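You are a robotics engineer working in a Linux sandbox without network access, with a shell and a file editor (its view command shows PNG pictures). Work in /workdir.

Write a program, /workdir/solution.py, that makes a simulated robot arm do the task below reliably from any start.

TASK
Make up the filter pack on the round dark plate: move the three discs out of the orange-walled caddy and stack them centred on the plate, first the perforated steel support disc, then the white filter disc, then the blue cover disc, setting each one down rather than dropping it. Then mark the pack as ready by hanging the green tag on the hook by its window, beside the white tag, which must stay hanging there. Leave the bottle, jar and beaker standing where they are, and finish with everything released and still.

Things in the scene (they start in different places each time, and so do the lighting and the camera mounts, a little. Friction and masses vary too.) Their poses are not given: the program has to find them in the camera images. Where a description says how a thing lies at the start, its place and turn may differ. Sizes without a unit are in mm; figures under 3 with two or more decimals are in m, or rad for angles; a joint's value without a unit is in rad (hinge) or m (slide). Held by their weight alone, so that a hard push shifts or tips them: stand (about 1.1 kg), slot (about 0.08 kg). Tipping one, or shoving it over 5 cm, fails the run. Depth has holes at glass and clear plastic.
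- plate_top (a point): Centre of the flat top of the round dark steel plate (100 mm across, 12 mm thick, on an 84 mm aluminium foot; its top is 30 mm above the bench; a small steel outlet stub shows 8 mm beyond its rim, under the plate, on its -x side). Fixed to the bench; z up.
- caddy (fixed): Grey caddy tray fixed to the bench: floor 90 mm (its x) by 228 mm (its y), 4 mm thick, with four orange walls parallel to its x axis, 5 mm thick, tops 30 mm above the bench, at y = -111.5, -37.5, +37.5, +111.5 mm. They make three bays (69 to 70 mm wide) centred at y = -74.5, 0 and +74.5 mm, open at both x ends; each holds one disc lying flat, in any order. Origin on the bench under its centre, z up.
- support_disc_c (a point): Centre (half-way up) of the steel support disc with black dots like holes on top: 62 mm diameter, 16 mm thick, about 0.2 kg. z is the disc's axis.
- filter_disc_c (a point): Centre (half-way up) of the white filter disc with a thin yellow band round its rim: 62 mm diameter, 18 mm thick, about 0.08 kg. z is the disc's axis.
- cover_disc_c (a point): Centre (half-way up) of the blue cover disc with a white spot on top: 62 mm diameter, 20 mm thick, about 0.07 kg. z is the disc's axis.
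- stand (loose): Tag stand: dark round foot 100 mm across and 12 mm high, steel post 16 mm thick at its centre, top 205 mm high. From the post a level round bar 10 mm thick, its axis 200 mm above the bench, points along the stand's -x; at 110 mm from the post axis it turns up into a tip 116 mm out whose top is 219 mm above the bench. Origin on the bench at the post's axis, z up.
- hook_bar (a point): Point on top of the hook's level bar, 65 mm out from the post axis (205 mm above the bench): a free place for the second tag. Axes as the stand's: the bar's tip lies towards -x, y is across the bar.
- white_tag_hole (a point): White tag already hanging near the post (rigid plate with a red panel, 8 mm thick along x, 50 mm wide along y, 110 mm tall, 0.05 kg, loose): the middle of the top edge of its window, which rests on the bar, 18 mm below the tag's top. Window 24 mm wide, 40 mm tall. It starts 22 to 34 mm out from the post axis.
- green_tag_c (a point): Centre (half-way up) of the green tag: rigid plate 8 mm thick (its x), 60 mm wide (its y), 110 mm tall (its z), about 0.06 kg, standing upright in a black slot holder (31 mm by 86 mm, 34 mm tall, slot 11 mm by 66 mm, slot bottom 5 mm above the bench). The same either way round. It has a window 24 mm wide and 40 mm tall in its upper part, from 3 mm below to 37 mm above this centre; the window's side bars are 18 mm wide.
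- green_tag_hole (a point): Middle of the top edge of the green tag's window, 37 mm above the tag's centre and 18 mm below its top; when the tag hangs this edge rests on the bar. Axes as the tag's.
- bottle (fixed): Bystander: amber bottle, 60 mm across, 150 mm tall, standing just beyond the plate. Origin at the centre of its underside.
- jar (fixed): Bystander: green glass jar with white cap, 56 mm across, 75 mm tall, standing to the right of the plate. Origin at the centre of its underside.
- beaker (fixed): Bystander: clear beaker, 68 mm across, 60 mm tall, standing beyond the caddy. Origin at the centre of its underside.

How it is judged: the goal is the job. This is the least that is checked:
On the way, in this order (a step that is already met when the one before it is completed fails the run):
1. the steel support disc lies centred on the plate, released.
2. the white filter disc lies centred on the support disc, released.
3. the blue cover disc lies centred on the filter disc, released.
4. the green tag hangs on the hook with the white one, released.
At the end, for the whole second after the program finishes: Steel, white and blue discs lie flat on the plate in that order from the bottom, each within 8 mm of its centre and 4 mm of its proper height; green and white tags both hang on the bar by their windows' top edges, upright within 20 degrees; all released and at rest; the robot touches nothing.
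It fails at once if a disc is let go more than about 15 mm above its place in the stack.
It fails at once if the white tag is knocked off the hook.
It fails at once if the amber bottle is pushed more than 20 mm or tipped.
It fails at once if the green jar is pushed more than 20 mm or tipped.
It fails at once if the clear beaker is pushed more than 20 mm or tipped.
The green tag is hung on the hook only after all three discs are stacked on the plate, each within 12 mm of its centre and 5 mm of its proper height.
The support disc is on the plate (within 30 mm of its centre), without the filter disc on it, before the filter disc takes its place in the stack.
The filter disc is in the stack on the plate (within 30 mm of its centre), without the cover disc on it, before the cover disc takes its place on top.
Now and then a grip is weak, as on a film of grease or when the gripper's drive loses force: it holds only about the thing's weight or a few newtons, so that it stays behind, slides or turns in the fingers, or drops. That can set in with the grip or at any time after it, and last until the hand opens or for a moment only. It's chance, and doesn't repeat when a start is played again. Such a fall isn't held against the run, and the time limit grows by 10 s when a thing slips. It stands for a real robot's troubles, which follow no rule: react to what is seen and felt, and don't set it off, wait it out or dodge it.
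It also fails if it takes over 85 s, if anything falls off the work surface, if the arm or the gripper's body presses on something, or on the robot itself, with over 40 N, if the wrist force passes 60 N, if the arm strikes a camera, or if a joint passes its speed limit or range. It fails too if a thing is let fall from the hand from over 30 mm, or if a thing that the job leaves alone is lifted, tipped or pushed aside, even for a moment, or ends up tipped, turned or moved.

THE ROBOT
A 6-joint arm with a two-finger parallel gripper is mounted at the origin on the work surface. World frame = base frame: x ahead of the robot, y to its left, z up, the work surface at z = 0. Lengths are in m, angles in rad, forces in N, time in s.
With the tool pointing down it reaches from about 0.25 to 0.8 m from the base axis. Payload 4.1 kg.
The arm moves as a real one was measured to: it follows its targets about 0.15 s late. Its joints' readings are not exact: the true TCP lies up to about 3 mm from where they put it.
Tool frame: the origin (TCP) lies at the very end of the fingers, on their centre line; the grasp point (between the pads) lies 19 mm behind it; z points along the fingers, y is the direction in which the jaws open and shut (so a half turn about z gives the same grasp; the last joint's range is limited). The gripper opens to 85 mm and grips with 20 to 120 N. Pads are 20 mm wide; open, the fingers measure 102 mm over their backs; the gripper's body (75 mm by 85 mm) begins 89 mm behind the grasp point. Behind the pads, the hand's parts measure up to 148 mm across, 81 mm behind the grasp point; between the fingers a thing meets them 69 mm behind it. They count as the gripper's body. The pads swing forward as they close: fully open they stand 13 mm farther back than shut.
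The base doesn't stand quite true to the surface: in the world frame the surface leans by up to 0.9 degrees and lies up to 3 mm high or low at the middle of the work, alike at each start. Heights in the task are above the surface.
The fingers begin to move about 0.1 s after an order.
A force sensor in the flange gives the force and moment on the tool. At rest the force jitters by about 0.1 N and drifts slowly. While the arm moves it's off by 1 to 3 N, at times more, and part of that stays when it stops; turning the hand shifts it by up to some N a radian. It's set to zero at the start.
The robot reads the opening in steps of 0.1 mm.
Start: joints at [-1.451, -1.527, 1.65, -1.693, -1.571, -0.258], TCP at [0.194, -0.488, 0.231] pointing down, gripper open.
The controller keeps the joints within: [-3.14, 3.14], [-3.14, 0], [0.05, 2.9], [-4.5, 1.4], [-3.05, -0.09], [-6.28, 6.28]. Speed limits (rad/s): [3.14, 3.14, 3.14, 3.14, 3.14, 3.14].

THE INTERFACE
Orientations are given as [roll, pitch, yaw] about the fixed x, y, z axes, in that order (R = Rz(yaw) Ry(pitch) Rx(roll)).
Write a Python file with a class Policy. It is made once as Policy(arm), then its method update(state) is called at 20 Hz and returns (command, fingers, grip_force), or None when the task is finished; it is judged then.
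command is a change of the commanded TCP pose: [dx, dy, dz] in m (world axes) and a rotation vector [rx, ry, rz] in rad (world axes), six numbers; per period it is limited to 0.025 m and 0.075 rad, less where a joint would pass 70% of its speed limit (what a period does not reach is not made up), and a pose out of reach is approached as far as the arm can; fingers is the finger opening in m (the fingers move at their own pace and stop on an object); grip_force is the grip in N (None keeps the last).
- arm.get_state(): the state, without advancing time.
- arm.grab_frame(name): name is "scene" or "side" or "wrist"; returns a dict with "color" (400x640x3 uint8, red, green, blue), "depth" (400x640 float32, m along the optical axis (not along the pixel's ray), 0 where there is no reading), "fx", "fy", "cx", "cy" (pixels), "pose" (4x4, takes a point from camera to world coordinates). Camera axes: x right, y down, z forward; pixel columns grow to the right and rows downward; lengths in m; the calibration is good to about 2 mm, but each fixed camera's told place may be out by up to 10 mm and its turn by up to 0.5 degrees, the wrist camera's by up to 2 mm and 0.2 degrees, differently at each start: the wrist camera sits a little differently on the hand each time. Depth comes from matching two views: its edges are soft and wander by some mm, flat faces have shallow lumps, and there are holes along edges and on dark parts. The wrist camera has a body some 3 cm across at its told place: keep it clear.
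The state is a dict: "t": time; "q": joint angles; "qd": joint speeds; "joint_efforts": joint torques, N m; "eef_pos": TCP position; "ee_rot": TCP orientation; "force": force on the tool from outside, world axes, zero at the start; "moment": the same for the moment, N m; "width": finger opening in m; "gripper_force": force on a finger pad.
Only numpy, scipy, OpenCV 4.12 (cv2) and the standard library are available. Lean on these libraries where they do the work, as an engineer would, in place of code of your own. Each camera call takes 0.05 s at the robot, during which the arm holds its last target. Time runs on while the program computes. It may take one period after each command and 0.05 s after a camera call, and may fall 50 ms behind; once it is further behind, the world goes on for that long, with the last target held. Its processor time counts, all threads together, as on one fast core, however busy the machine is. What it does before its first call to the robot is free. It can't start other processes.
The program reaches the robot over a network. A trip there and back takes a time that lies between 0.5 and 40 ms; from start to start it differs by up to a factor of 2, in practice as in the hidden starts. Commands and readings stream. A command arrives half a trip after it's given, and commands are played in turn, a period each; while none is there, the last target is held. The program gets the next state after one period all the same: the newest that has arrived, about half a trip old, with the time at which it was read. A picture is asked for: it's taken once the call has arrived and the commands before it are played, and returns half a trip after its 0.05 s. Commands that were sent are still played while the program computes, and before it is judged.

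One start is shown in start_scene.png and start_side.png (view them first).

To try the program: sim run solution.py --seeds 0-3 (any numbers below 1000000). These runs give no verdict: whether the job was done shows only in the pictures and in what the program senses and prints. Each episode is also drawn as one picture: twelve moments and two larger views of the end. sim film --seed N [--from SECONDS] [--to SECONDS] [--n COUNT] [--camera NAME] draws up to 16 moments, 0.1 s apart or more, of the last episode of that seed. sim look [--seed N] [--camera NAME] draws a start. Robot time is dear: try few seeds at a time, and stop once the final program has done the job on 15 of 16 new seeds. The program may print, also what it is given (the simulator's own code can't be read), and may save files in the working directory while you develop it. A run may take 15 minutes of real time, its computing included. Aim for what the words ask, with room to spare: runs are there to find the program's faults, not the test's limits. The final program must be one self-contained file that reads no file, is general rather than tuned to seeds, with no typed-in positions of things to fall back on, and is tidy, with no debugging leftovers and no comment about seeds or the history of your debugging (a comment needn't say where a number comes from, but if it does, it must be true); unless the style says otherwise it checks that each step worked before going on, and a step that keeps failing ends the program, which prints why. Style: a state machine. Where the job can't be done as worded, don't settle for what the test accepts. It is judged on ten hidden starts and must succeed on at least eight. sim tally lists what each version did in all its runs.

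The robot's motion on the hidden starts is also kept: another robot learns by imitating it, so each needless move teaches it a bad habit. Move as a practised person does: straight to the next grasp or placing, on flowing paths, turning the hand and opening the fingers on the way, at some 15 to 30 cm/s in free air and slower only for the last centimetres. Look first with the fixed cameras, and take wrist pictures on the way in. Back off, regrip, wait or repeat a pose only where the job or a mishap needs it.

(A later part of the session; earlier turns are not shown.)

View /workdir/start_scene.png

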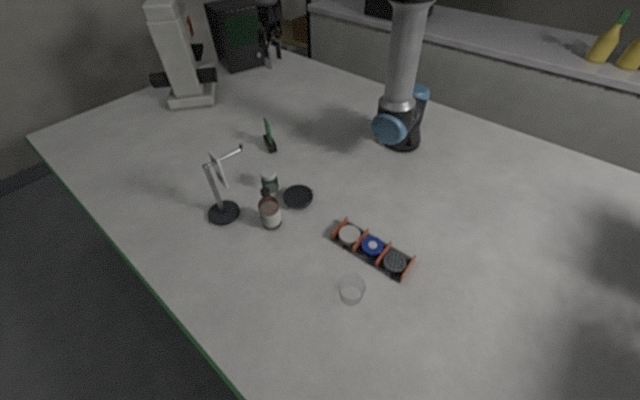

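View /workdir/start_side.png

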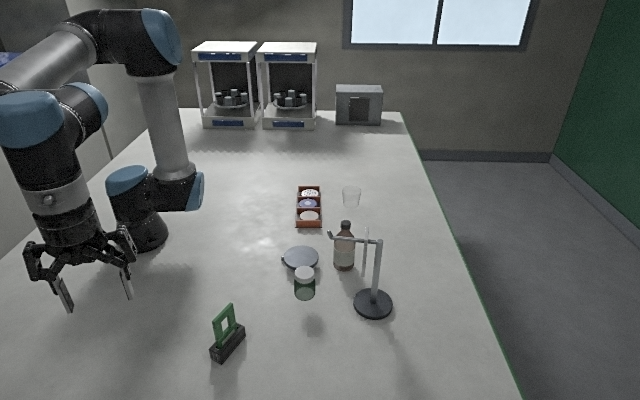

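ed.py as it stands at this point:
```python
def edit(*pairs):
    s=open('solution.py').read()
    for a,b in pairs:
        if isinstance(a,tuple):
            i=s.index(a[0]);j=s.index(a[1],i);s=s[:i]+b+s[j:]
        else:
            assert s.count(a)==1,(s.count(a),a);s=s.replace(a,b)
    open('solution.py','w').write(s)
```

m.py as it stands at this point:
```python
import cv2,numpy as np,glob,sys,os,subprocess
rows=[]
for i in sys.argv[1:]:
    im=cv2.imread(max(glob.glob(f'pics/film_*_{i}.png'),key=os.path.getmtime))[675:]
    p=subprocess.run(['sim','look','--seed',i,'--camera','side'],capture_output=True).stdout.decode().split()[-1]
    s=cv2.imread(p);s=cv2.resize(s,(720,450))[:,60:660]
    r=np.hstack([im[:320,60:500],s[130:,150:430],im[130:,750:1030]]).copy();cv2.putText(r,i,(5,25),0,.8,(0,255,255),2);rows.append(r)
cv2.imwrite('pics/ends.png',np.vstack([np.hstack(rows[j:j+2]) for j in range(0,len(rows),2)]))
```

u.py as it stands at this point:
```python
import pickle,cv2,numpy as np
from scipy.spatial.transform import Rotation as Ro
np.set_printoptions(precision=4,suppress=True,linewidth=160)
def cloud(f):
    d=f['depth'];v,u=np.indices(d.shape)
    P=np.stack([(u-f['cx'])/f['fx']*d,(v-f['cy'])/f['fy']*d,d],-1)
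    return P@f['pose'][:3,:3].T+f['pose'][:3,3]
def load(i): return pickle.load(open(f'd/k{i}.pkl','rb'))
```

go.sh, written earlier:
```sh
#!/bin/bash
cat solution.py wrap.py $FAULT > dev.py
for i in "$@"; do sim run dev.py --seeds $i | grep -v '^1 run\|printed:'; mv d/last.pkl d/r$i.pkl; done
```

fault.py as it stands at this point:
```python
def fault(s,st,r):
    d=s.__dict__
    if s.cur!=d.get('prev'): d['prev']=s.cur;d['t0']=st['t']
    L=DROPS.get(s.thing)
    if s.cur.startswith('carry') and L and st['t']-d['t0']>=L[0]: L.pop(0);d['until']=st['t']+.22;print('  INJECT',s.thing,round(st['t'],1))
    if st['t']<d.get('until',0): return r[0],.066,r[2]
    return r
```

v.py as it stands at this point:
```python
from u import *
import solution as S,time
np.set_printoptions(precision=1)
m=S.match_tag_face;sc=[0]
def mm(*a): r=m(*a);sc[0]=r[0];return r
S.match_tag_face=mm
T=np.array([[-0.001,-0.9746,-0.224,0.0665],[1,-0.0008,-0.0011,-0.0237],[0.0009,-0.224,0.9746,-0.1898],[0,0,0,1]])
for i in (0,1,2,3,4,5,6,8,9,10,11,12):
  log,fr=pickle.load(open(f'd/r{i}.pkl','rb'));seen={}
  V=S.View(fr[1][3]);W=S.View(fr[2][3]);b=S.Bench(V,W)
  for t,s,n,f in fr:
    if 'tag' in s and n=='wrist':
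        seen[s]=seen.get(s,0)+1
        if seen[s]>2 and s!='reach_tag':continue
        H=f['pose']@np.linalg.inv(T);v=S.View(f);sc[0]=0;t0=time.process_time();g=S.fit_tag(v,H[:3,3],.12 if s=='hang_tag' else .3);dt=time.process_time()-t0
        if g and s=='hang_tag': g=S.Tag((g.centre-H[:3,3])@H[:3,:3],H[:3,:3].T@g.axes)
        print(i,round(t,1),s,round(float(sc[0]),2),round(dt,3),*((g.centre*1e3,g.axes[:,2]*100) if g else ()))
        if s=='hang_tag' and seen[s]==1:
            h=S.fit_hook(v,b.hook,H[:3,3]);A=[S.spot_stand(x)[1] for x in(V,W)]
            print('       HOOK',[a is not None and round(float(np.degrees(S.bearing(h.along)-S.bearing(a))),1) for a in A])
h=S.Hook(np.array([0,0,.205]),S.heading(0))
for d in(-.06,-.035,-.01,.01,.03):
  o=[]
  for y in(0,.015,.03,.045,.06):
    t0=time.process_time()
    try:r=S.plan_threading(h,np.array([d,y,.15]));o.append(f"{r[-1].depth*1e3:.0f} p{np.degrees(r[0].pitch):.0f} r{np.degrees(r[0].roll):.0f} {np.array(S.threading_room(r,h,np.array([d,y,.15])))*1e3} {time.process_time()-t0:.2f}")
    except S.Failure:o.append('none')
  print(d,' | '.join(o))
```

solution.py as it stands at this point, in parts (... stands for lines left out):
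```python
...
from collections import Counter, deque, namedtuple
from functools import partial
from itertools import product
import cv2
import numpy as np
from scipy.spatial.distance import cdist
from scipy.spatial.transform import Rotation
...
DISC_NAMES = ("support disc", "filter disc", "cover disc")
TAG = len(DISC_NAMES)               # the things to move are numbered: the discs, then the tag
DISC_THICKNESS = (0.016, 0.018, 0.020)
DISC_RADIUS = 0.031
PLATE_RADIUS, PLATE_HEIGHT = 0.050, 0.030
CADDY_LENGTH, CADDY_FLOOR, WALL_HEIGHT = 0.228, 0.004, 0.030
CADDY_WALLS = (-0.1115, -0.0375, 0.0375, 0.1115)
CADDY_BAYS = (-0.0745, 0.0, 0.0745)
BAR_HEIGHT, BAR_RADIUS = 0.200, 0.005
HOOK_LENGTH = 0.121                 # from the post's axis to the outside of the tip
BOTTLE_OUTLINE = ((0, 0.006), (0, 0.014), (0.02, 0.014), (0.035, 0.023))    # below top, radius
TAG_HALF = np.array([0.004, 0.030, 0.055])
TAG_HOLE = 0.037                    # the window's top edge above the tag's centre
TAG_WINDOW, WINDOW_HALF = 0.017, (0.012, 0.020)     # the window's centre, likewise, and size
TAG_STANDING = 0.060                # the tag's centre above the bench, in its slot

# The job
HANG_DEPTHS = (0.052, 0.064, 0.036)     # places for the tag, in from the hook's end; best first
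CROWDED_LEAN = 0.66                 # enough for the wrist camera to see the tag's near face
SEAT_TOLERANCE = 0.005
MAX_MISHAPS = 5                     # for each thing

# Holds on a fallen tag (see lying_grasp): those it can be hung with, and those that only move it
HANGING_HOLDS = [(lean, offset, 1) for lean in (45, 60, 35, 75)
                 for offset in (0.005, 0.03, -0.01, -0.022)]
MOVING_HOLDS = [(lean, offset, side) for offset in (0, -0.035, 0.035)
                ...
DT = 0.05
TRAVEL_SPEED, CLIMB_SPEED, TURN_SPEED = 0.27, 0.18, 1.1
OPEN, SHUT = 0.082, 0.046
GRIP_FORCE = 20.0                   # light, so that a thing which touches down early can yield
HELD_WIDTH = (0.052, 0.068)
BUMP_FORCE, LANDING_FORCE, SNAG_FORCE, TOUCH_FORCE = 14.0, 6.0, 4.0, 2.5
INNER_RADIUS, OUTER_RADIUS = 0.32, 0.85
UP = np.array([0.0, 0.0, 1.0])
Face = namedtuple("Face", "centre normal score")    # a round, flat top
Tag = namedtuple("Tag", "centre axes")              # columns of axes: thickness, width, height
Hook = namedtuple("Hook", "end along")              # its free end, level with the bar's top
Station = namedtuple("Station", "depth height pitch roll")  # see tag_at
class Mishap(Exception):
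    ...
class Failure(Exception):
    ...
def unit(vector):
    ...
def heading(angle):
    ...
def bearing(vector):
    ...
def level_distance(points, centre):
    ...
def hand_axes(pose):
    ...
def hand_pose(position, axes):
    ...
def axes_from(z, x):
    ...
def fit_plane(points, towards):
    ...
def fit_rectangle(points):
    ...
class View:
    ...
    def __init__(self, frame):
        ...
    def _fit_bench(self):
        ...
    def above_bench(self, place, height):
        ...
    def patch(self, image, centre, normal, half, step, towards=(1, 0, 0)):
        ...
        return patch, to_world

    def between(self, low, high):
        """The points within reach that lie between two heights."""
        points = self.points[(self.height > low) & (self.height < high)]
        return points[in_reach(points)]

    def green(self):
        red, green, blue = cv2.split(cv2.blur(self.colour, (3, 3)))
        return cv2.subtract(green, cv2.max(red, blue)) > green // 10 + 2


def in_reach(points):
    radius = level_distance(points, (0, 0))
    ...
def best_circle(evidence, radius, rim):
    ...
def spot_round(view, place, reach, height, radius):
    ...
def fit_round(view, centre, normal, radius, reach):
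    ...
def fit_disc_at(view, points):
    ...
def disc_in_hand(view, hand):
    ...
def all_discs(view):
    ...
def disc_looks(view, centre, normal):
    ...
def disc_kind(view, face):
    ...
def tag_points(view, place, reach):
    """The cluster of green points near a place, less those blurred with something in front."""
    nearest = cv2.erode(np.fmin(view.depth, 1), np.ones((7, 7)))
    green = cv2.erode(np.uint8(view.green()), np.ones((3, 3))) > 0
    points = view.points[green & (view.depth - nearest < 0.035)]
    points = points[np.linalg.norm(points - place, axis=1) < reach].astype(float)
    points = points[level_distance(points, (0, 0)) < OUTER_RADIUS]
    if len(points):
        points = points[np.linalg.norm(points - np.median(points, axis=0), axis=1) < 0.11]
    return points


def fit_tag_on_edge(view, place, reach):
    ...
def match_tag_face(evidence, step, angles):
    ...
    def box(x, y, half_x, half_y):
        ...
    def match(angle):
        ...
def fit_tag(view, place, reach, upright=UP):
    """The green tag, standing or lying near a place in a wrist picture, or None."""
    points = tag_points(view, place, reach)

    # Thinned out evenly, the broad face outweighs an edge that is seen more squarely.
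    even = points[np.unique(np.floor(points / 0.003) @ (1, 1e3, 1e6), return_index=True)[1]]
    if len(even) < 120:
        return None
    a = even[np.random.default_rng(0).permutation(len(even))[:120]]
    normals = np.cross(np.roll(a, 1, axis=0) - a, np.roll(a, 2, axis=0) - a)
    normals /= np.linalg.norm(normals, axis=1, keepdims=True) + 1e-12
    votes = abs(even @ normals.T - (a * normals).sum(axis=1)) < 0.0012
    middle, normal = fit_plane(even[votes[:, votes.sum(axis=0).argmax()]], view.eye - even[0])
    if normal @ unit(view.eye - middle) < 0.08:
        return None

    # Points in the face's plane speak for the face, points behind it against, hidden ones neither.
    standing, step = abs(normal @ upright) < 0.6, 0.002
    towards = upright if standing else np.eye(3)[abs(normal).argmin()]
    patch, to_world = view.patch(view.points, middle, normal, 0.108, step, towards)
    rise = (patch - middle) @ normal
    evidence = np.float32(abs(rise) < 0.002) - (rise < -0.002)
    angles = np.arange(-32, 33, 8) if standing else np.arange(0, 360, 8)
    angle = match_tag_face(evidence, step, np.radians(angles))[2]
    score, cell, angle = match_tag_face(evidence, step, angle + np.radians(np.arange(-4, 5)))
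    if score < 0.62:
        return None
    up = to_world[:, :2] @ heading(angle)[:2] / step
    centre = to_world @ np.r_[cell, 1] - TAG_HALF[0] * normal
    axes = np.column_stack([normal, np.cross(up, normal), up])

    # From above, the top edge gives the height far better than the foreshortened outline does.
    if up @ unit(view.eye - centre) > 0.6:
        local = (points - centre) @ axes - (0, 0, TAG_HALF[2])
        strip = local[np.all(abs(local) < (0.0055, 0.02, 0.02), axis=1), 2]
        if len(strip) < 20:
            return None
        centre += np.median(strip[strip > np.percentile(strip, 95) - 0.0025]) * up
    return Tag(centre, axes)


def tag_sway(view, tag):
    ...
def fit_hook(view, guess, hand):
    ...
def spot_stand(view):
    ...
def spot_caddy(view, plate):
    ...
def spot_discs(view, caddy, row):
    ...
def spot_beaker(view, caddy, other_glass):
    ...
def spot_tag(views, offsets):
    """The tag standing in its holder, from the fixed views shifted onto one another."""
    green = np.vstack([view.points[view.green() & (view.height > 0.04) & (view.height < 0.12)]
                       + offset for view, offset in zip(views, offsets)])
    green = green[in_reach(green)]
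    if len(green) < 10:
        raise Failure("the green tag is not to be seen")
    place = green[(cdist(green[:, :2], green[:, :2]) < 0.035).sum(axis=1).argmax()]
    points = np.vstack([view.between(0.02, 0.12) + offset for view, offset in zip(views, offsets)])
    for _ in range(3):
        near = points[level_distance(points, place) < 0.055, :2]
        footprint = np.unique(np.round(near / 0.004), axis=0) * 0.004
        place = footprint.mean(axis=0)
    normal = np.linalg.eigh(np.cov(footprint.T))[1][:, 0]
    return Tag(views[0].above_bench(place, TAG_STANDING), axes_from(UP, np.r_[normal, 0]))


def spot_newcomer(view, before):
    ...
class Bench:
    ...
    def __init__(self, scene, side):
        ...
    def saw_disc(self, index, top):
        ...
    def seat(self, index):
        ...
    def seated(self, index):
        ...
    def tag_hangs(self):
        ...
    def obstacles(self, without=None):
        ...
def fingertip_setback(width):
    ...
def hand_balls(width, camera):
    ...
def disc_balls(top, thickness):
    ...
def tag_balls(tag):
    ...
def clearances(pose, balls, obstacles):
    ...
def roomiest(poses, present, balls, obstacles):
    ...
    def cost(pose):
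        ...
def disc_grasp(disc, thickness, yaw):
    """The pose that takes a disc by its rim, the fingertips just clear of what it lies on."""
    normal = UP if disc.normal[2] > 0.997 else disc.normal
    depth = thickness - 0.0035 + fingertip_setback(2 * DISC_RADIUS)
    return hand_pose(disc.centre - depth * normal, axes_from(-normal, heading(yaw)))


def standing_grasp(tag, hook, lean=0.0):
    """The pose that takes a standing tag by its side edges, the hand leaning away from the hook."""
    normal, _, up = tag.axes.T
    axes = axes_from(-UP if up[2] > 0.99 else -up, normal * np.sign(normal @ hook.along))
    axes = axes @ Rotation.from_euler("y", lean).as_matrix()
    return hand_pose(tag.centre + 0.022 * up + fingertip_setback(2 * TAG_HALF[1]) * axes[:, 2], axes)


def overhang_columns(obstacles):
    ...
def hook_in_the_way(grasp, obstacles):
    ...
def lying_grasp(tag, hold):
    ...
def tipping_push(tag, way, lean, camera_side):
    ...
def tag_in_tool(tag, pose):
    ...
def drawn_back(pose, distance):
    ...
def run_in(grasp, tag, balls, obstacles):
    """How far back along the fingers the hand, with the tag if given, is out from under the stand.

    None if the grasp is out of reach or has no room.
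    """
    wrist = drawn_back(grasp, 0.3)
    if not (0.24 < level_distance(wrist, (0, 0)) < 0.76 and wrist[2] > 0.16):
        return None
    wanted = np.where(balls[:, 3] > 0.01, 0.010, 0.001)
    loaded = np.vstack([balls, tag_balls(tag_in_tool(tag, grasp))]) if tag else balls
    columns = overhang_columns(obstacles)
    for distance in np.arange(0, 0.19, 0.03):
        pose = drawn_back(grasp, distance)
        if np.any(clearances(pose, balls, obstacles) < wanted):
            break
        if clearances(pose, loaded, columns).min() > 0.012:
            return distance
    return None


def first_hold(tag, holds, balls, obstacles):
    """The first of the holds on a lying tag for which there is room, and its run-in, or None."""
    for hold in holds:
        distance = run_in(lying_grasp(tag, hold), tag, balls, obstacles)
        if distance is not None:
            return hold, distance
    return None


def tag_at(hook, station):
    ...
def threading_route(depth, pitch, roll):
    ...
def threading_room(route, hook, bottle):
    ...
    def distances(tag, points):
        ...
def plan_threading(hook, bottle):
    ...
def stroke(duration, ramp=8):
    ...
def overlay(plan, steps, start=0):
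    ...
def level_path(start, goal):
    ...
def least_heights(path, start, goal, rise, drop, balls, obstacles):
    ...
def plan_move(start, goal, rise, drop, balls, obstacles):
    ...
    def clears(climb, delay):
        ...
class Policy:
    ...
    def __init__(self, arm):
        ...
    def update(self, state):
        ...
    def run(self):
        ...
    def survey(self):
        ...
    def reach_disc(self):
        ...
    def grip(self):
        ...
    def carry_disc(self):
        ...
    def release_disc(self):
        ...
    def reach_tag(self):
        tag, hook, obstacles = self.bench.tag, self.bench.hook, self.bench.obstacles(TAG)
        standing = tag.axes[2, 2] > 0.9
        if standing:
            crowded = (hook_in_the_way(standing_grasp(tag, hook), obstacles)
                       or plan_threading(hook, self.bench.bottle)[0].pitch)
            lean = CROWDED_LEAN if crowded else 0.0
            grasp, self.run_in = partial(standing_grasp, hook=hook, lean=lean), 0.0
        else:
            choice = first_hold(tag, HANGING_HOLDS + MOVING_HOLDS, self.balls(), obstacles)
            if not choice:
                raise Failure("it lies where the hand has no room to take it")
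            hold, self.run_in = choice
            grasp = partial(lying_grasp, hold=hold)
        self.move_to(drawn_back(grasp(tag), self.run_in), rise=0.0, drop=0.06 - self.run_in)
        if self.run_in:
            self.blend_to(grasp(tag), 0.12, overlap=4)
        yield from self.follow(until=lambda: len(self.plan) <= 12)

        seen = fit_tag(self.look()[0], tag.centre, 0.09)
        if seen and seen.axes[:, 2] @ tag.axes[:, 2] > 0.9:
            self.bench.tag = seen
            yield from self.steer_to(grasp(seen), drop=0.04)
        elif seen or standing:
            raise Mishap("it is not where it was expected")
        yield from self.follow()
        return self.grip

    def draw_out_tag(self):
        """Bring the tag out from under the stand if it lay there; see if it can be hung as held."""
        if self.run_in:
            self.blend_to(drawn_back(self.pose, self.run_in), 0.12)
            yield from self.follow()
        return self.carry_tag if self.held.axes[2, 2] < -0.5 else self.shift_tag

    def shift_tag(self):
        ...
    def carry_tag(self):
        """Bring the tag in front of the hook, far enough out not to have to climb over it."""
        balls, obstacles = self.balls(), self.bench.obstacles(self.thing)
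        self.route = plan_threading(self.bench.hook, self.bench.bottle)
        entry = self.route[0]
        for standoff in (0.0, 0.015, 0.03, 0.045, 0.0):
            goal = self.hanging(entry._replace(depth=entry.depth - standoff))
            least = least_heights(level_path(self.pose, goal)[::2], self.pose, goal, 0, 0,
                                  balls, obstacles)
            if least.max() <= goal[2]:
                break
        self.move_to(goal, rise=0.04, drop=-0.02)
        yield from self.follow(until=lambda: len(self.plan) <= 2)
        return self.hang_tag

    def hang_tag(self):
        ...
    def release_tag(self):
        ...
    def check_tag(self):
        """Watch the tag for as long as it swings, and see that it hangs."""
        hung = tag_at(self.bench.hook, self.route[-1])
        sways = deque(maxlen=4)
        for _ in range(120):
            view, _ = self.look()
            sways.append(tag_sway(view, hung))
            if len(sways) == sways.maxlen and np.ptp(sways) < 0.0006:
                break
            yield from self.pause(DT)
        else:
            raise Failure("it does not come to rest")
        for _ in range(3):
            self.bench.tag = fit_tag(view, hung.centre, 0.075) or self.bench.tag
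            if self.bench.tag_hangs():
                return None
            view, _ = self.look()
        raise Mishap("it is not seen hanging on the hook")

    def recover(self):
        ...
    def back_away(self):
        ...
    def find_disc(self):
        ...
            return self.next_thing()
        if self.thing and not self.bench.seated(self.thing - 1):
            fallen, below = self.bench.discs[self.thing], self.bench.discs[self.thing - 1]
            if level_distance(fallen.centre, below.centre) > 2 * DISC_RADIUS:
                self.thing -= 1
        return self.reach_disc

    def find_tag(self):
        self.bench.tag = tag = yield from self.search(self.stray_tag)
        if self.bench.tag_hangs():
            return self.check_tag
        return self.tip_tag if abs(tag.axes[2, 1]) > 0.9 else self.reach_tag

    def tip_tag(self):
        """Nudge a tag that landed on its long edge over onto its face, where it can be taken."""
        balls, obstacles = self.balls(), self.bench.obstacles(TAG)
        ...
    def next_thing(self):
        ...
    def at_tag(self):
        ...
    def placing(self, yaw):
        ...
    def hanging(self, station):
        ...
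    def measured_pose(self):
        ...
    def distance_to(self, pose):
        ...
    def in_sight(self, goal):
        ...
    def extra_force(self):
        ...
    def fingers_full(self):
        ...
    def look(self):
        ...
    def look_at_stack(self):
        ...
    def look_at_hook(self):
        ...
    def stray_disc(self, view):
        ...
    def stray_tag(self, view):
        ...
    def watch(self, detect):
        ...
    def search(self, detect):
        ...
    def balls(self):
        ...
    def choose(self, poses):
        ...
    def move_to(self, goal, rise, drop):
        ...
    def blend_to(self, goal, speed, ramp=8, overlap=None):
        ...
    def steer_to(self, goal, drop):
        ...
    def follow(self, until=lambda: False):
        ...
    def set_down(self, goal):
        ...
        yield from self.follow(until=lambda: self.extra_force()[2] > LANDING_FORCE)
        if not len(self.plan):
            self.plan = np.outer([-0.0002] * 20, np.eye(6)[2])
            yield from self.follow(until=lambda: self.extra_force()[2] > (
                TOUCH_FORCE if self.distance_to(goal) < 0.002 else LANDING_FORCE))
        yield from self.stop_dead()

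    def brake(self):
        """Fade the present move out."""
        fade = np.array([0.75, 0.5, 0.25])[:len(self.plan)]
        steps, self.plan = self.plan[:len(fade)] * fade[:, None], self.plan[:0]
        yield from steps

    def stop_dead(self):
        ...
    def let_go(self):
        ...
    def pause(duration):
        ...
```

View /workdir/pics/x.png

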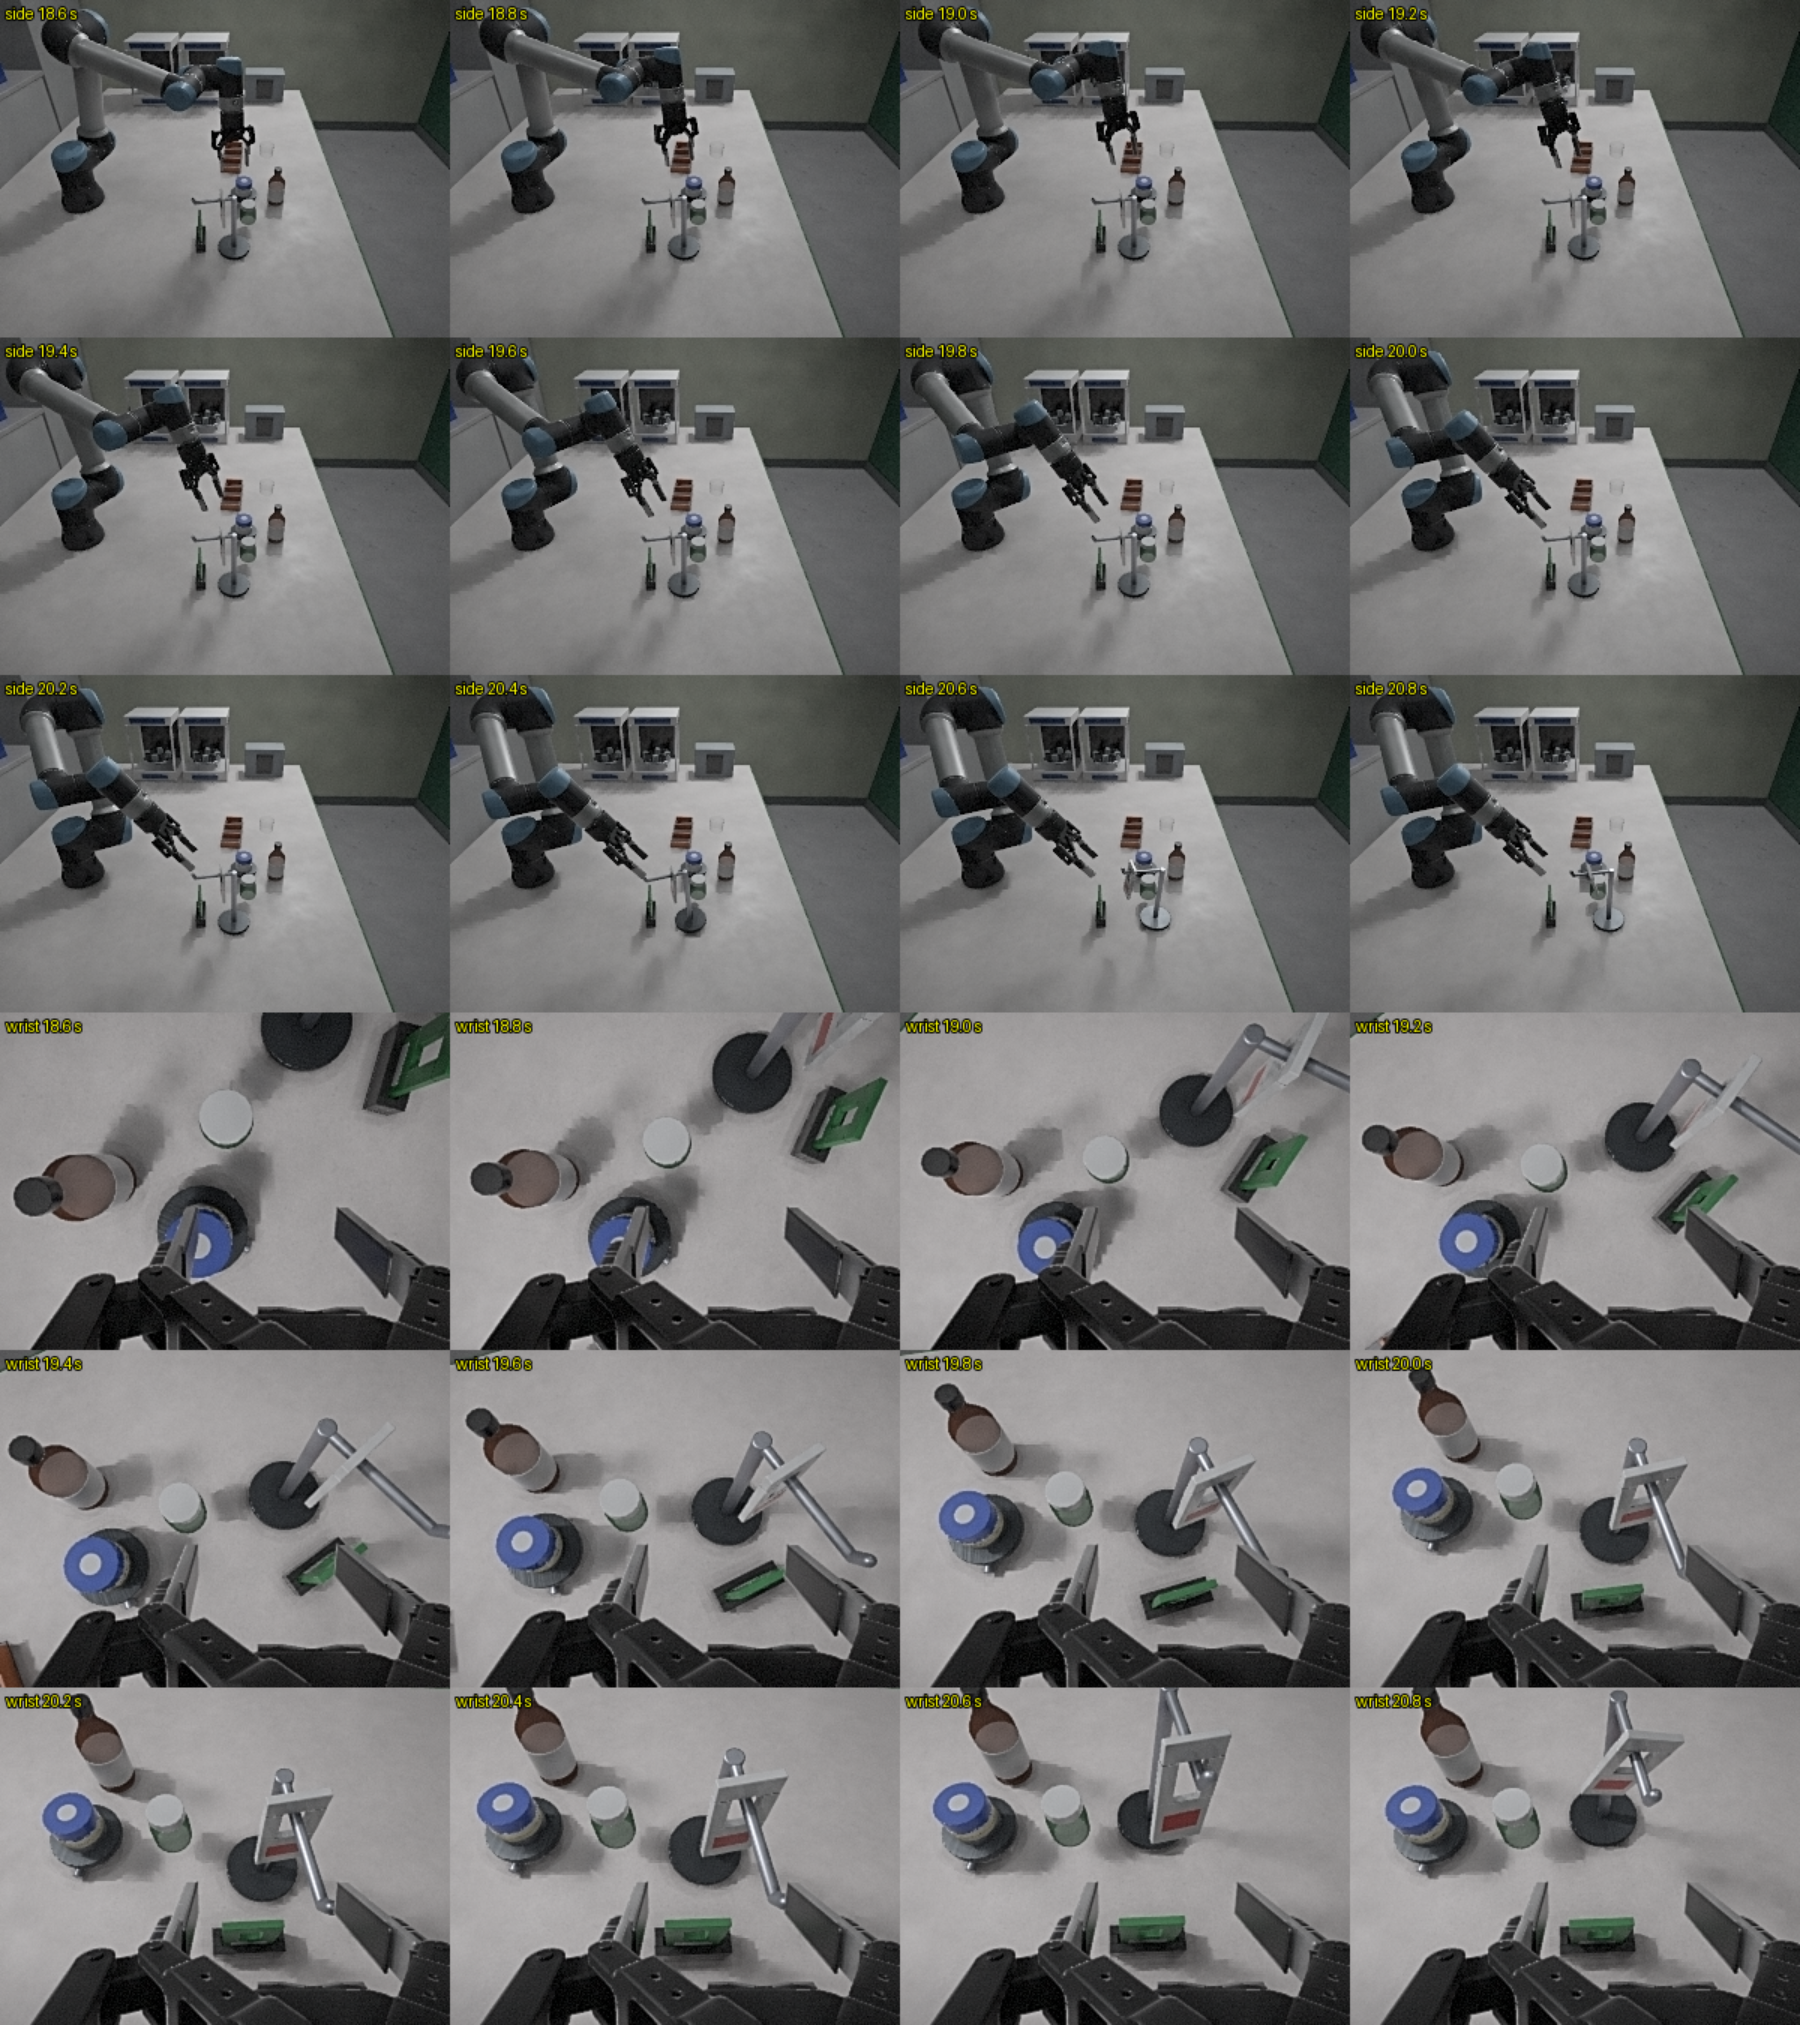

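```bash
cd /workdir; cp solution.py v16.py; grep -c "def standing_hold" solution.py; python3 - <<'E'
from ed import edit
edit(
("if clearances(pose, loaded, columns).min() > 0.012:","if clearances(pose, loaded, columns).min() > STAND_ROOM:"),
("SEAT_TOLERANCE = ","STAND_ROOM = 0.02                   # kept from the hook and the white tag when going up or down\nSLOT_LIFT = 0.04                    # takes the tag out of its slot\nSEAT_TOLERANCE = "),
("def first_hold(",'''def standing_hold(bench, balls, obstacles):
    """The hand's lean for taking the standing tag, upright if that will do, and its run-in."""
    crowded = (hook_in_the_way(standing_grasp(bench.tag, bench.hook), obstacles)
               or plan_threading(bench.hook, bench.bottle)[0].pitch)
    for lean in (CROWDED_LEAN, 0.0) if crowded else (0.0, CROWDED_LEAN):
        distance = run_in(standing_grasp(bench.tag, bench.hook, lean), bench.tag, balls, obstacles)
        if distance is not None:
            return lean, distance
    raise Failure("it stands where the hand has no room to take it")


def first_hold('''),
(("            crowded = (hook_in_the_way(standing_grasp(tag, hook)","        else:\n            choice"),'''            lean, self.run_in = standing_hold(self.bench, self.balls(), obstacles)
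            grasp = partial(standing_grasp, hook=hook, lean=lean)
'''),
('''            yield from self.steer_to(grasp(seen), drop=0.04)
''','''            if self.run_in:
                self.blend_to(grasp(seen), 0.12, ramp=5)
            else:
                yield from self.steer_to(grasp(seen), drop=0.04)
'''),
('''            self.blend_to(drawn_back(self.pose, self.run_in), 0.12)
            yield from self.follow()
''','''            outside = drawn_back(self.pose, self.run_in)
            if stands(self.bench.tag):
                lifted = self.pose + np.r_[SLOT_LIFT * UP, 0, 0, 0]
                self.blend_to(lifted, CLIMB_SPEED)
                outside[2] = lifted[2]
            self.blend_to(outside, 0.15, overlap=3)
            yield from self.follow()
'''),
("        standing = tag.axes[2, 2] > 0.9\n        if standing:\n","        if stands(tag):\n"),
("elif seen or standing:","elif seen or stands(tag):"),
("def standing_grasp(","def stands(tag):\n    return tag.axes[2, 2] > 0.9\n\n\ndef standing_grasp("),
("self.move_to(goal, rise=0.04, drop=-0.02)","self.move_to(goal, rise=0.0 if self.run_in else SLOT_LIFT, drop=-0.02)"),
('''    def find_tag(self):
''','''    def find_tag(self):
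        if self.run_in and self.pose[2] < self.bench.hook.end[2] - 0.06:
            yield from self.leave_overhang()
'''),
("    def brake(self):",'''    def leave_overhang(self):
        """Draw the hand back along its fingers until it is free to rise past the hook."""
        balls, columns = self.balls(), overhang_columns(self.bench.obstacles())
        for distance in np.linspace(0, self.run_in, 4):
            goal = drawn_back(self.pose, distance)
            if clearances(goal, balls, columns).min() > STAND_ROOM:
                break
        if distance:
            self.blend_to(goal, 0.12)
            yield from self.follow()

    def brake(self):'''),
)
E
cat > mc.py <<'E'
import numpy as np,sys,copy,importlib
S=importlib.import_module(sys.argv[1]);UP=S.UP;np.set_printoptions(precision=3,suppress=True)
rng=np.random.default_rng(1);U=rng.uniform;N=0;bad=0;res=[]
while N<400:
    b=S.Bench.__new__(S.Bench);b.plate=np.array([U(.42,.63),U(-.09,.06),.03]);a=U(-.3,.3)
    b.bottle=b.plate+.11*S.heading(a)+.12*UP;b.jar=b.plate+.118*S.heading(U(-1.6,-1.))+.045*UP
    b.post=np.array([U(.5,.73),U(-.4,-.11),0]);al=S.heading(U(-.4,.4));b.hook=S.Hook(b.post-.121*al+.205*UP,al)
    b.tag=S.Tag(np.array([U(.3,.52),U(-.44,-.18),.06]),S.axes_from(UP,S.heading(U(-.6,.6))));b.holder=S.Tag(b.tag.centre-.06*UP,b.tag.axes)
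    b.caddy=np.array([U(.36,.57),U(.22,.4),0]);b.row=S.heading(U(.9,2.2));b.beaker=b.caddy+.15*S.heading(S.bearing(b.row)-1.57+U(-.3,.3))
    L=S.level_distance
    if L(b.post,b.plate)<.19 or L(b.post,b.tag.centre)<.11 or min(L(b.jar,b.post),L(b.bottle,b.post),L(b.jar,b.tag.centre))<.105 or L(b.plate,b.tag.centre)<.15 or L(b.caddy,b.plate)<.23 or L(b.beaker,b.bottle)<.1: continue
    N+=1;b.corrected=True;b.discs=[S.Face(b.seat(i),UP,1) for i in range(3)]
    true=copy.deepcopy(b);b.hook=S.Hook(b.hook.end+np.r_[rng.normal(0,.004,2),0],al)
    p=S.Policy(None);p.bench=b;p.thing=3;p.mount=np.eye(4);p.mount[:3,3]=.0665,-.0237,-.19
    p.thing=2;p.pose=np.r_[0,0,0,0,0,S.bearing(-b.row)];p.pose=p.choose([S.disc_grasp(b.discs[2],.02,y) for y in p.pose[5]+np.radians(np.arange(-180,180,15))]);p.thing=3
    p.look=lambda:(None,None);S.fit_tag=lambda *a:true.tag
    p.sensed=dict(force=np.zeros(3),width=.06,gripper_force=20,eef_pos=p.pose[:3]);p.forces.append(np.zeros(3))
    O=true.obstacles(3);O=O[O[:,2]>.05];O=O[S.level_distance(O,b.plate)>.001];st=p.reach_tag;w=(1,'')
    try:
      while st.__name__!='hang_tag':
        g=st()
        try:
            while 1:
                p.pose=p.pose+next(g);p.sensed['eef_pos']=p.pose[:3];c=S.clearances(p.pose,p.balls(),O);w=min(w,(c.min(),st.__name__+str(p.balls()[c.argmin()])))
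        except StopIteration as e: st=e.value
    except S.Failure as f: w=(-1,str(f))
    res.append(w[0])
    if w[0]<.005 and len(sys.argv)>2: print(round(w[0],4),w[1],'tag-post',(b.tag.centre-b.post)@S.axes_from(UP,al),'jar',b.jar-b.tag.centre,p.run_in)
r=np.array(res);print('give up',(r==-1).sum(),'hit',((r<0)&(r>-1)).sum(),'<5mm',((r>=0)&(r<.005)).sum(),'of',N)
E
export OMP_NUM_THREADS=1; python3 mc.py v16; python3 mc.py solution v
```

```text
0
give up 0 hit 4 <5mm 5 of 400
-1 it stands where the hand has no room to take it tag-post [-0.078  0.107  0.06 ] jar [0.059 0.188 0.015] 0.0
-1 it stands where the hand has no room to take it tag-post [-0.04   0.107  0.06 ] jar [0.062 0.109 0.015] 0.0
give up 2 hit 0 <5mm 0 of 400
```

```bash
cd /workdir; python3 - <<'E'
from ed import edit
edit(
("    for distance in np.arange(0, 0.19, 0.03):","    best, most_room = None, STAND_ROOM / 2\n    for distance in np.arange(0, 0.19, 0.03):"),
('''        if clearances(pose, loaded, columns).min() > STAND_ROOM:
            return distance
    return None
''','''        room = clearances(pose, loaded, columns).min()
        if room > STAND_ROOM:
            return distance
        if room > most_room:
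            best, most_room = distance, room
    return best
'''),
("if it lay there; see","if it was there; see"))
E
OMP_NUM_THREADS=1 python3 mc.py solution v
(cat fault.py; echo 'DROPS={3:[0]}')>f.py; sed -i "s/s.cur.startswith('carry')/s.held/; s/+.22/+.45/" f.py; FAULT=f.py ./go.sh 109 | grep -v 'steer .*disc'
(cat fault.py; echo 'DROPS={3:[.45]}')>f.py; FAULT=f.py ./go.sh 6 | grep -v 'steer .*disc'; python3 m.py 109 6
```

View /workdir/pics/ends.png

```text
give up 0 hit 0 <5mm 0 of 400
seed 109: ran (33.24 s)
  peaks (forces smoothed over 0.04 s; joint_speed as a share of its limit): {'wrist_N': 7.68, 'joint_speed': 0.59}
     seat 0 [ 0.9 -0.  -0.3] 0.94 Fz 5.7 yaw -93
     seat 1 [ 0.  -0.  -0.3] 0.95 Fz 5.4 yaw -108
     seat 2 [ 0.   0.6 -0.2] 0.94 Fz 7.3 yaw -93
      INJECT 3 21.5
    22.2 s, green tag: it slipped out of the fingers
     hook False [ 3.5 -1.3  1. ] -0.0 held [-13.5   0.   11.3] [ 61.5   0.  -78.8] [-78.8   0.  -61.5]
     hook True [ 0.4  0.2 -0. ] -0.1 held [-12.9   1.   11.9] [ 61.7   0.  -78.7] [-78.7  -0.8 -61.7]
     hole [51.6 -0.8 -0.9]
    The pack is stacked and the green tag hangs on the hook.
    survey@0.0 reach_disc@0.3 grip@4.7 carry_disc@5.1 release_disc@7.9 reach_disc@8.1 grip@10.1 carry_disc@10.4 release_disc@12.9 reach_disc@13.1 grip@14.9 carry_disc@15.2 release_disc@17.5 reach_tag@17.7 grip@21.1 recover@22.2 find_tag@22.6 reach_tag@23.6 grip@25.4 carry_tag@27.0 hang_tag@27.7 release_tag@29.8 check_tag@31.3
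seed 109 drawn, picture: /workdir/pics/film_49_109.png
seed 6: ran (39.38 s)
  peaks (forces smoothed over 0.04 s; joint_speed as a share of its limit): {'wrist_N': 10.26, 'joint_speed': 0.45}
     seat 0 [ 0.6 -0.  -0. ] 0.94 Fz 11.0 yaw -97
     seat 1 [-0.  -0.6  0. ] 0.95 Fz 10.5 yaw -97
     seat 2 [-0.   0.   0.1] 0.94 Fz 11.1 yaw -97
     steer reach_tag 12 [-1.1 -6.7  1. ] [ 0.  -0.   8.9]
      INJECT 3 22.9
     hook False [-2.  -5.3  0.8] -0.5 held [-0.1 -0.  16. ] [   0.3    0.  -100. ] [100.    0.    0.3]
    23.4 s, green tag: it slipped out of the fingers
     steer reach_tag 12 [ 0.7  1.  -1.6] [-2.2 -0.1 -1.6]
     hook True [-3.3  0.6 -1.2] -0.4 held [0.  0.7 2.1] [ 71.1  -0.  -70.3] [-70.3   0.9 -71.1]
     hole [51.5  1.2 -1.4]
    The pack is stacked and the green tag hangs on the hook.
    survey@0.0 reach_disc@0.3 grip@4.5 carry_disc@4.9 release_disc@7.8 reach_disc@8.0 grip@10.5 carry_disc@10.9 release_disc@13.9 reach_disc@14.2 grip@16.2 carry_disc@16.6 release_disc@19.1 reach_tag@19.3 grip@22.0 carry_tag@22.4 hang_tag@23.4 recover@23.4 find_tag@23.9 reach_tag@24.2 grip@28.8 carry_tag@29.1 hang_tag@34.3 release_tag@35.8 check_tag@37.4
seed 6 drawn, picture: /workdir/pics/film_50_6.png
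```

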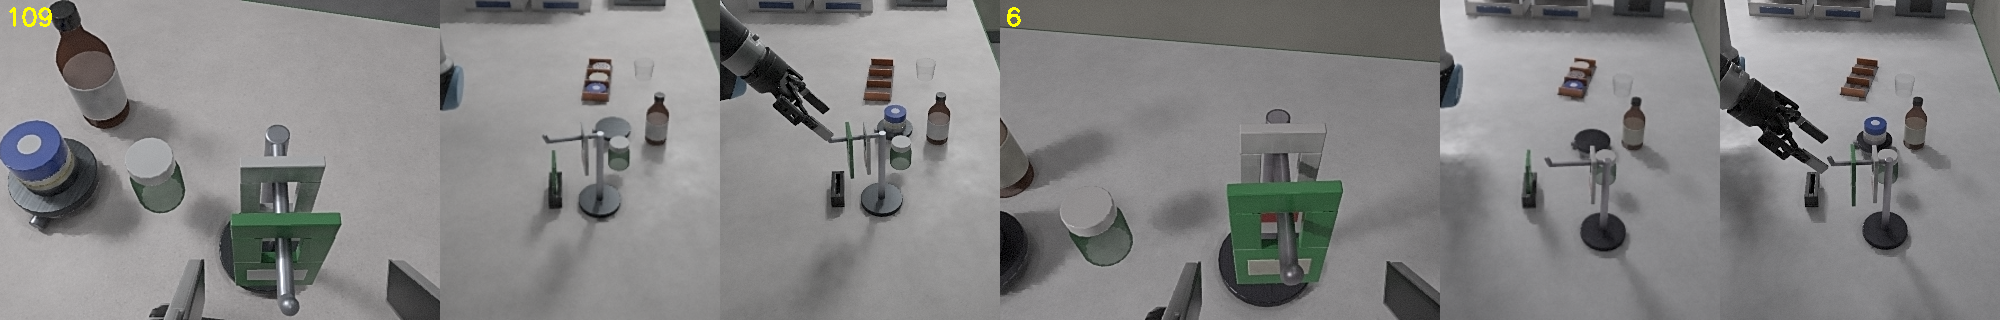

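```bash
cd /workdir; cat > v.py <<'E'
from u import *
import solution as S
m=S.match_tag_face;fp=S.fit_plane
def mm(*a): r=m(*a);print('  match',r);return r
def ff(*a): r=fp(*a);print('  plane',len(a[0]),r);return r
S.match_tag_face=mm;S.fit_plane=ff
T=np.array([[-0.001,-0.9746,-0.224,0.0665],[1,-0.0008,-0.0011,-0.0237],[0.0009,-0.224,0.9746,-0.1898],[0,0,0,1]])
log,fr=pickle.load(open('d/r109.pkl','rb'))
for t,s,n,f in fr:
    if s=='hang_tag':
        H=f['pose']@np.linalg.inv(T);v=S.View(f);g=S.fit_tag(v,H[:3,3],.12);print(t,len(S.tag_points(v,H[:3,3],.12)),g and ((g.centre-H[:3,3])@H[:3,:3],g.axes[:,2]))
E
python3 v.py
```

```text
  plane 144 (array([ 0.421 , -0.2263,  0.2191]), array([-0.978 , -0.1868, -0.093 ]))
  match (np.float64(0.4856383154582437), array([39.5303, 54.23  ]), np.float64(0.0))
  match (np.float64(0.4856383154582437), array([39.5303, 54.23  ]), np.float64(0.0))
27.7417 4205 None
  plane 175 (array([ 0.424 , -0.2439,  0.239 ]), array([-0.9757, -0.2193,  0.0019]))
  match (np.float64(1.122872381086914), array([36., 54.]), np.float64(0.0))
  match (np.float64(1.122872381086914), array([36., 54.]), np.float64(0.0))
28.2167 4346 (array([-0.0129,  0.001 ,  0.0118]), array([0.0018, 0.0004, 1.    ]))
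```

```bash
cd /workdir; python3 - <<'E'
from ed import edit
edit(("    if normal @ unit(view.eye - middle) < 0.08:","""    for _ in range(3):
        distances = abs((even - middle) @ normal)
        close = distances <= np.percentile(distances[distances < 0.0015], 70)
        middle, normal = fit_plane(even[close], view.eye - middle)
    if normal @ unit(view.eye - middle) < 0.08:"""))
E
python3 v.py | grep -v match
cat > v4.py <<'E'
from u import *
import solution as S,v16
T=np.array([[-0.001,-0.9746,-0.224,0.0665],[1,-0.0008,-0.0011,-0.0237],[0.0009,-0.224,0.9746,-0.1898],[0,0,0,1]]);D=[]
for i in (0,1,2,3,4,5,6,8,9,10,11,12,109):
  for t,s,n,f in pickle.load(open(f'd/r{i}.pkl','rb'))[1]:
    if 'tag' in s and n=='wrist':
        H=f['pose']@np.linalg.inv(T);v=S.View(f);a,b=[M.fit_tag(v,H[:3,3],.12 if s=='hang_tag' else .3) for M in(v16,S)]
        if a and b: D.append(np.linalg.norm(a.centre-b.centre))
        if not(a and b) or D[-1]>.002: print(i,t,s,bool(a),bool(b),D[-1].round(4))
print(len(D),np.percentile(D,[50,95,100]))
E
OMP_NUM_THREADS=1 python3 v4.py
```

```text
  plane 144 (array([ 0.421 , -0.2263,  0.2191]), array([-0.978 , -0.1868, -0.093 ]))
  plane 113 (array([ 0.4204, -0.2248,  0.2212]), array([-0.9775, -0.1895, -0.0925]))
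  plane 113 (array([ 0.4204, -0.2247,  0.2215]), array([-0.9773, -0.1911, -0.0918]))
  plane 114 (array([ 0.4204, -0.2246,  0.2211]), array([-0.9773, -0.1913, -0.0911]))
27.7417 4205 None
  plane 175 (array([ 0.424 , -0.2439,  0.239 ]), array([-0.9757, -0.2193,  0.0019]))
  plane 127 (array([ 0.4241, -0.2441,  0.2393]), array([-0.9757, -0.2192,  0.0036]))
  plane 126 (array([ 0.424 , -0.244 ,  0.2391]), array([-0.9757, -0.2193,  0.0032]))
  plane 126 (array([ 0.424 , -0.2438,  0.2389]), array([-0.9756, -0.2197,  0.003 ]))
28.2167 4346 (array([-0.013 ,  0.0009,  0.0117]), array([0.0029, 0.0007, 1.    ]))
5 21.8167 find_tag False False 0.0005
5 21.95 find_tag False False 0.0005
109 27.7417 hang_tag False False 0.0005
135 [0.0005 0.0013 0.0019]
```

```bash
cd /workdir; python3 - <<'E'
from ed import edit
edit((("    for _ in range(3):\n        distances = abs((even","    if normal @ unit(view.eye - middle) < 0.08:"),""))
from u import *
import solution as S
R=[]
for i in (109,12,8,9):
  for t,s,n,f in pickle.load(open(f'd/r{i}.pkl','rb'))[1]:
    if s=='hang_tag':
        v=S.View(f);k=(v.depth-cv2.erode(np.fmin(v.depth,1),np.ones((7,7))))<.035
        r,g,b=cv2.split(cv2.blur(v.colour,(3,3)));e=cv2.subtract(g,cv2.max(r,b))
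        R.append(np.vstack([x[200:340,280:470] for x in(f['color'][...,::-1],cv2.applyColorMap(np.clip(e/(g+20.)*1000,0,255).astype('u1'),cv2.COLORMAP_TURBO),np.dstack([k,v.green(),v.green()]).astype('u1')*255)]))
cv2.imwrite('pics/x.png',cv2.resize(np.hstack(R),None,fx=2,fy=2,interpolation=0))
E
```

View /workdir/pics/x.png

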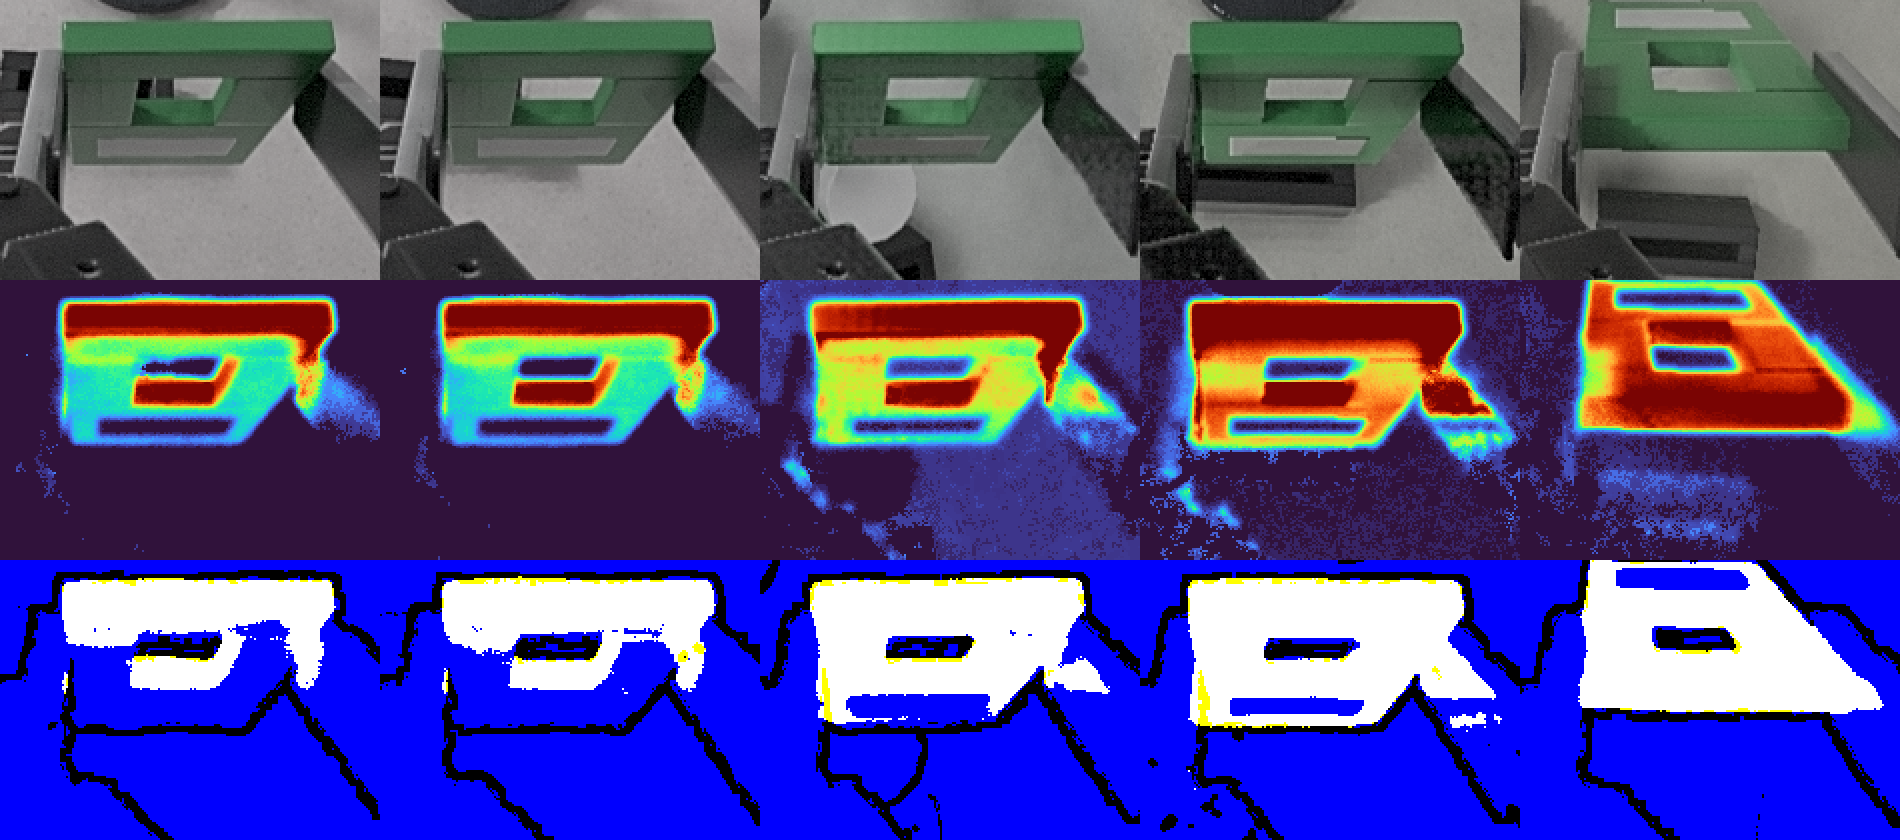

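```bash
cd /workdir; python3 - <<'E'
from ed import edit
edit(("    def green(self):\n","    def green(self, faint=False):\n"),
("> green // 10 + 2","> green // (40 if faint else 10) + 2"),
("    green = cv2.erode(np.uint8(view.green()), np.ones((3, 3))) > 0\n",
'''    green = np.uint8(view.green())
    # Seen at a grazing angle, a standing tag's face mirrors the bench and looks washed out.
    green |= cv2.dilate(green, np.ones((31, 31))) & view.green(faint=True) & (view.height > 0.04)
    green = cv2.erode(green, np.ones((3, 3))) > 0
'''))
E
python3 v.py | grep -v match; OMP_NUM_THREADS=1 python3 v4.py; python3 - <<'E'
import re,ast
s=open('/workdir/solution.py').read();t=ast.parse(s)
n={x.name for x in ast.walk(t) if isinstance(x,ast.FunctionDef)}|{x.id for x in ast.walk(t) if isinstance(x,ast.Name)}
print('used once:',[k for k in n if len(re.findall(r'\b'+k+r'\b',s))==1]);print(re.findall('seed|open\(',s))
E
```

```text
  plane 504 (array([ 0.4193, -0.2253,  0.2001]), array([-0.983 , -0.1834,  0.0114]))
27.7417 6871 (array([-0.0131,  0.0018,  0.0116]), array([0.0112, 0.0021, 0.9999]))
  plane 512 (array([ 0.4237, -0.2436,  0.212 ]), array([-0.974 , -0.2265,  0.008 ]))
28.2167 6784 (array([-0.0131,  0.0006,  0.0117]), array([0.0078, 0.0018, 1.    ]))
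5 21.8167 find_tag False False 0.0013
5 21.95 find_tag False False 0.0013
109 27.7417 hang_tag False True 0.0002
135 [0.0004 0.0012 0.0018]
used once: ['staticmethod', 'bool', 'enumerate', 'reversed', 'update']
[]
<stdin>:4: SyntaxWarning: invalid escape sequence '\('
```

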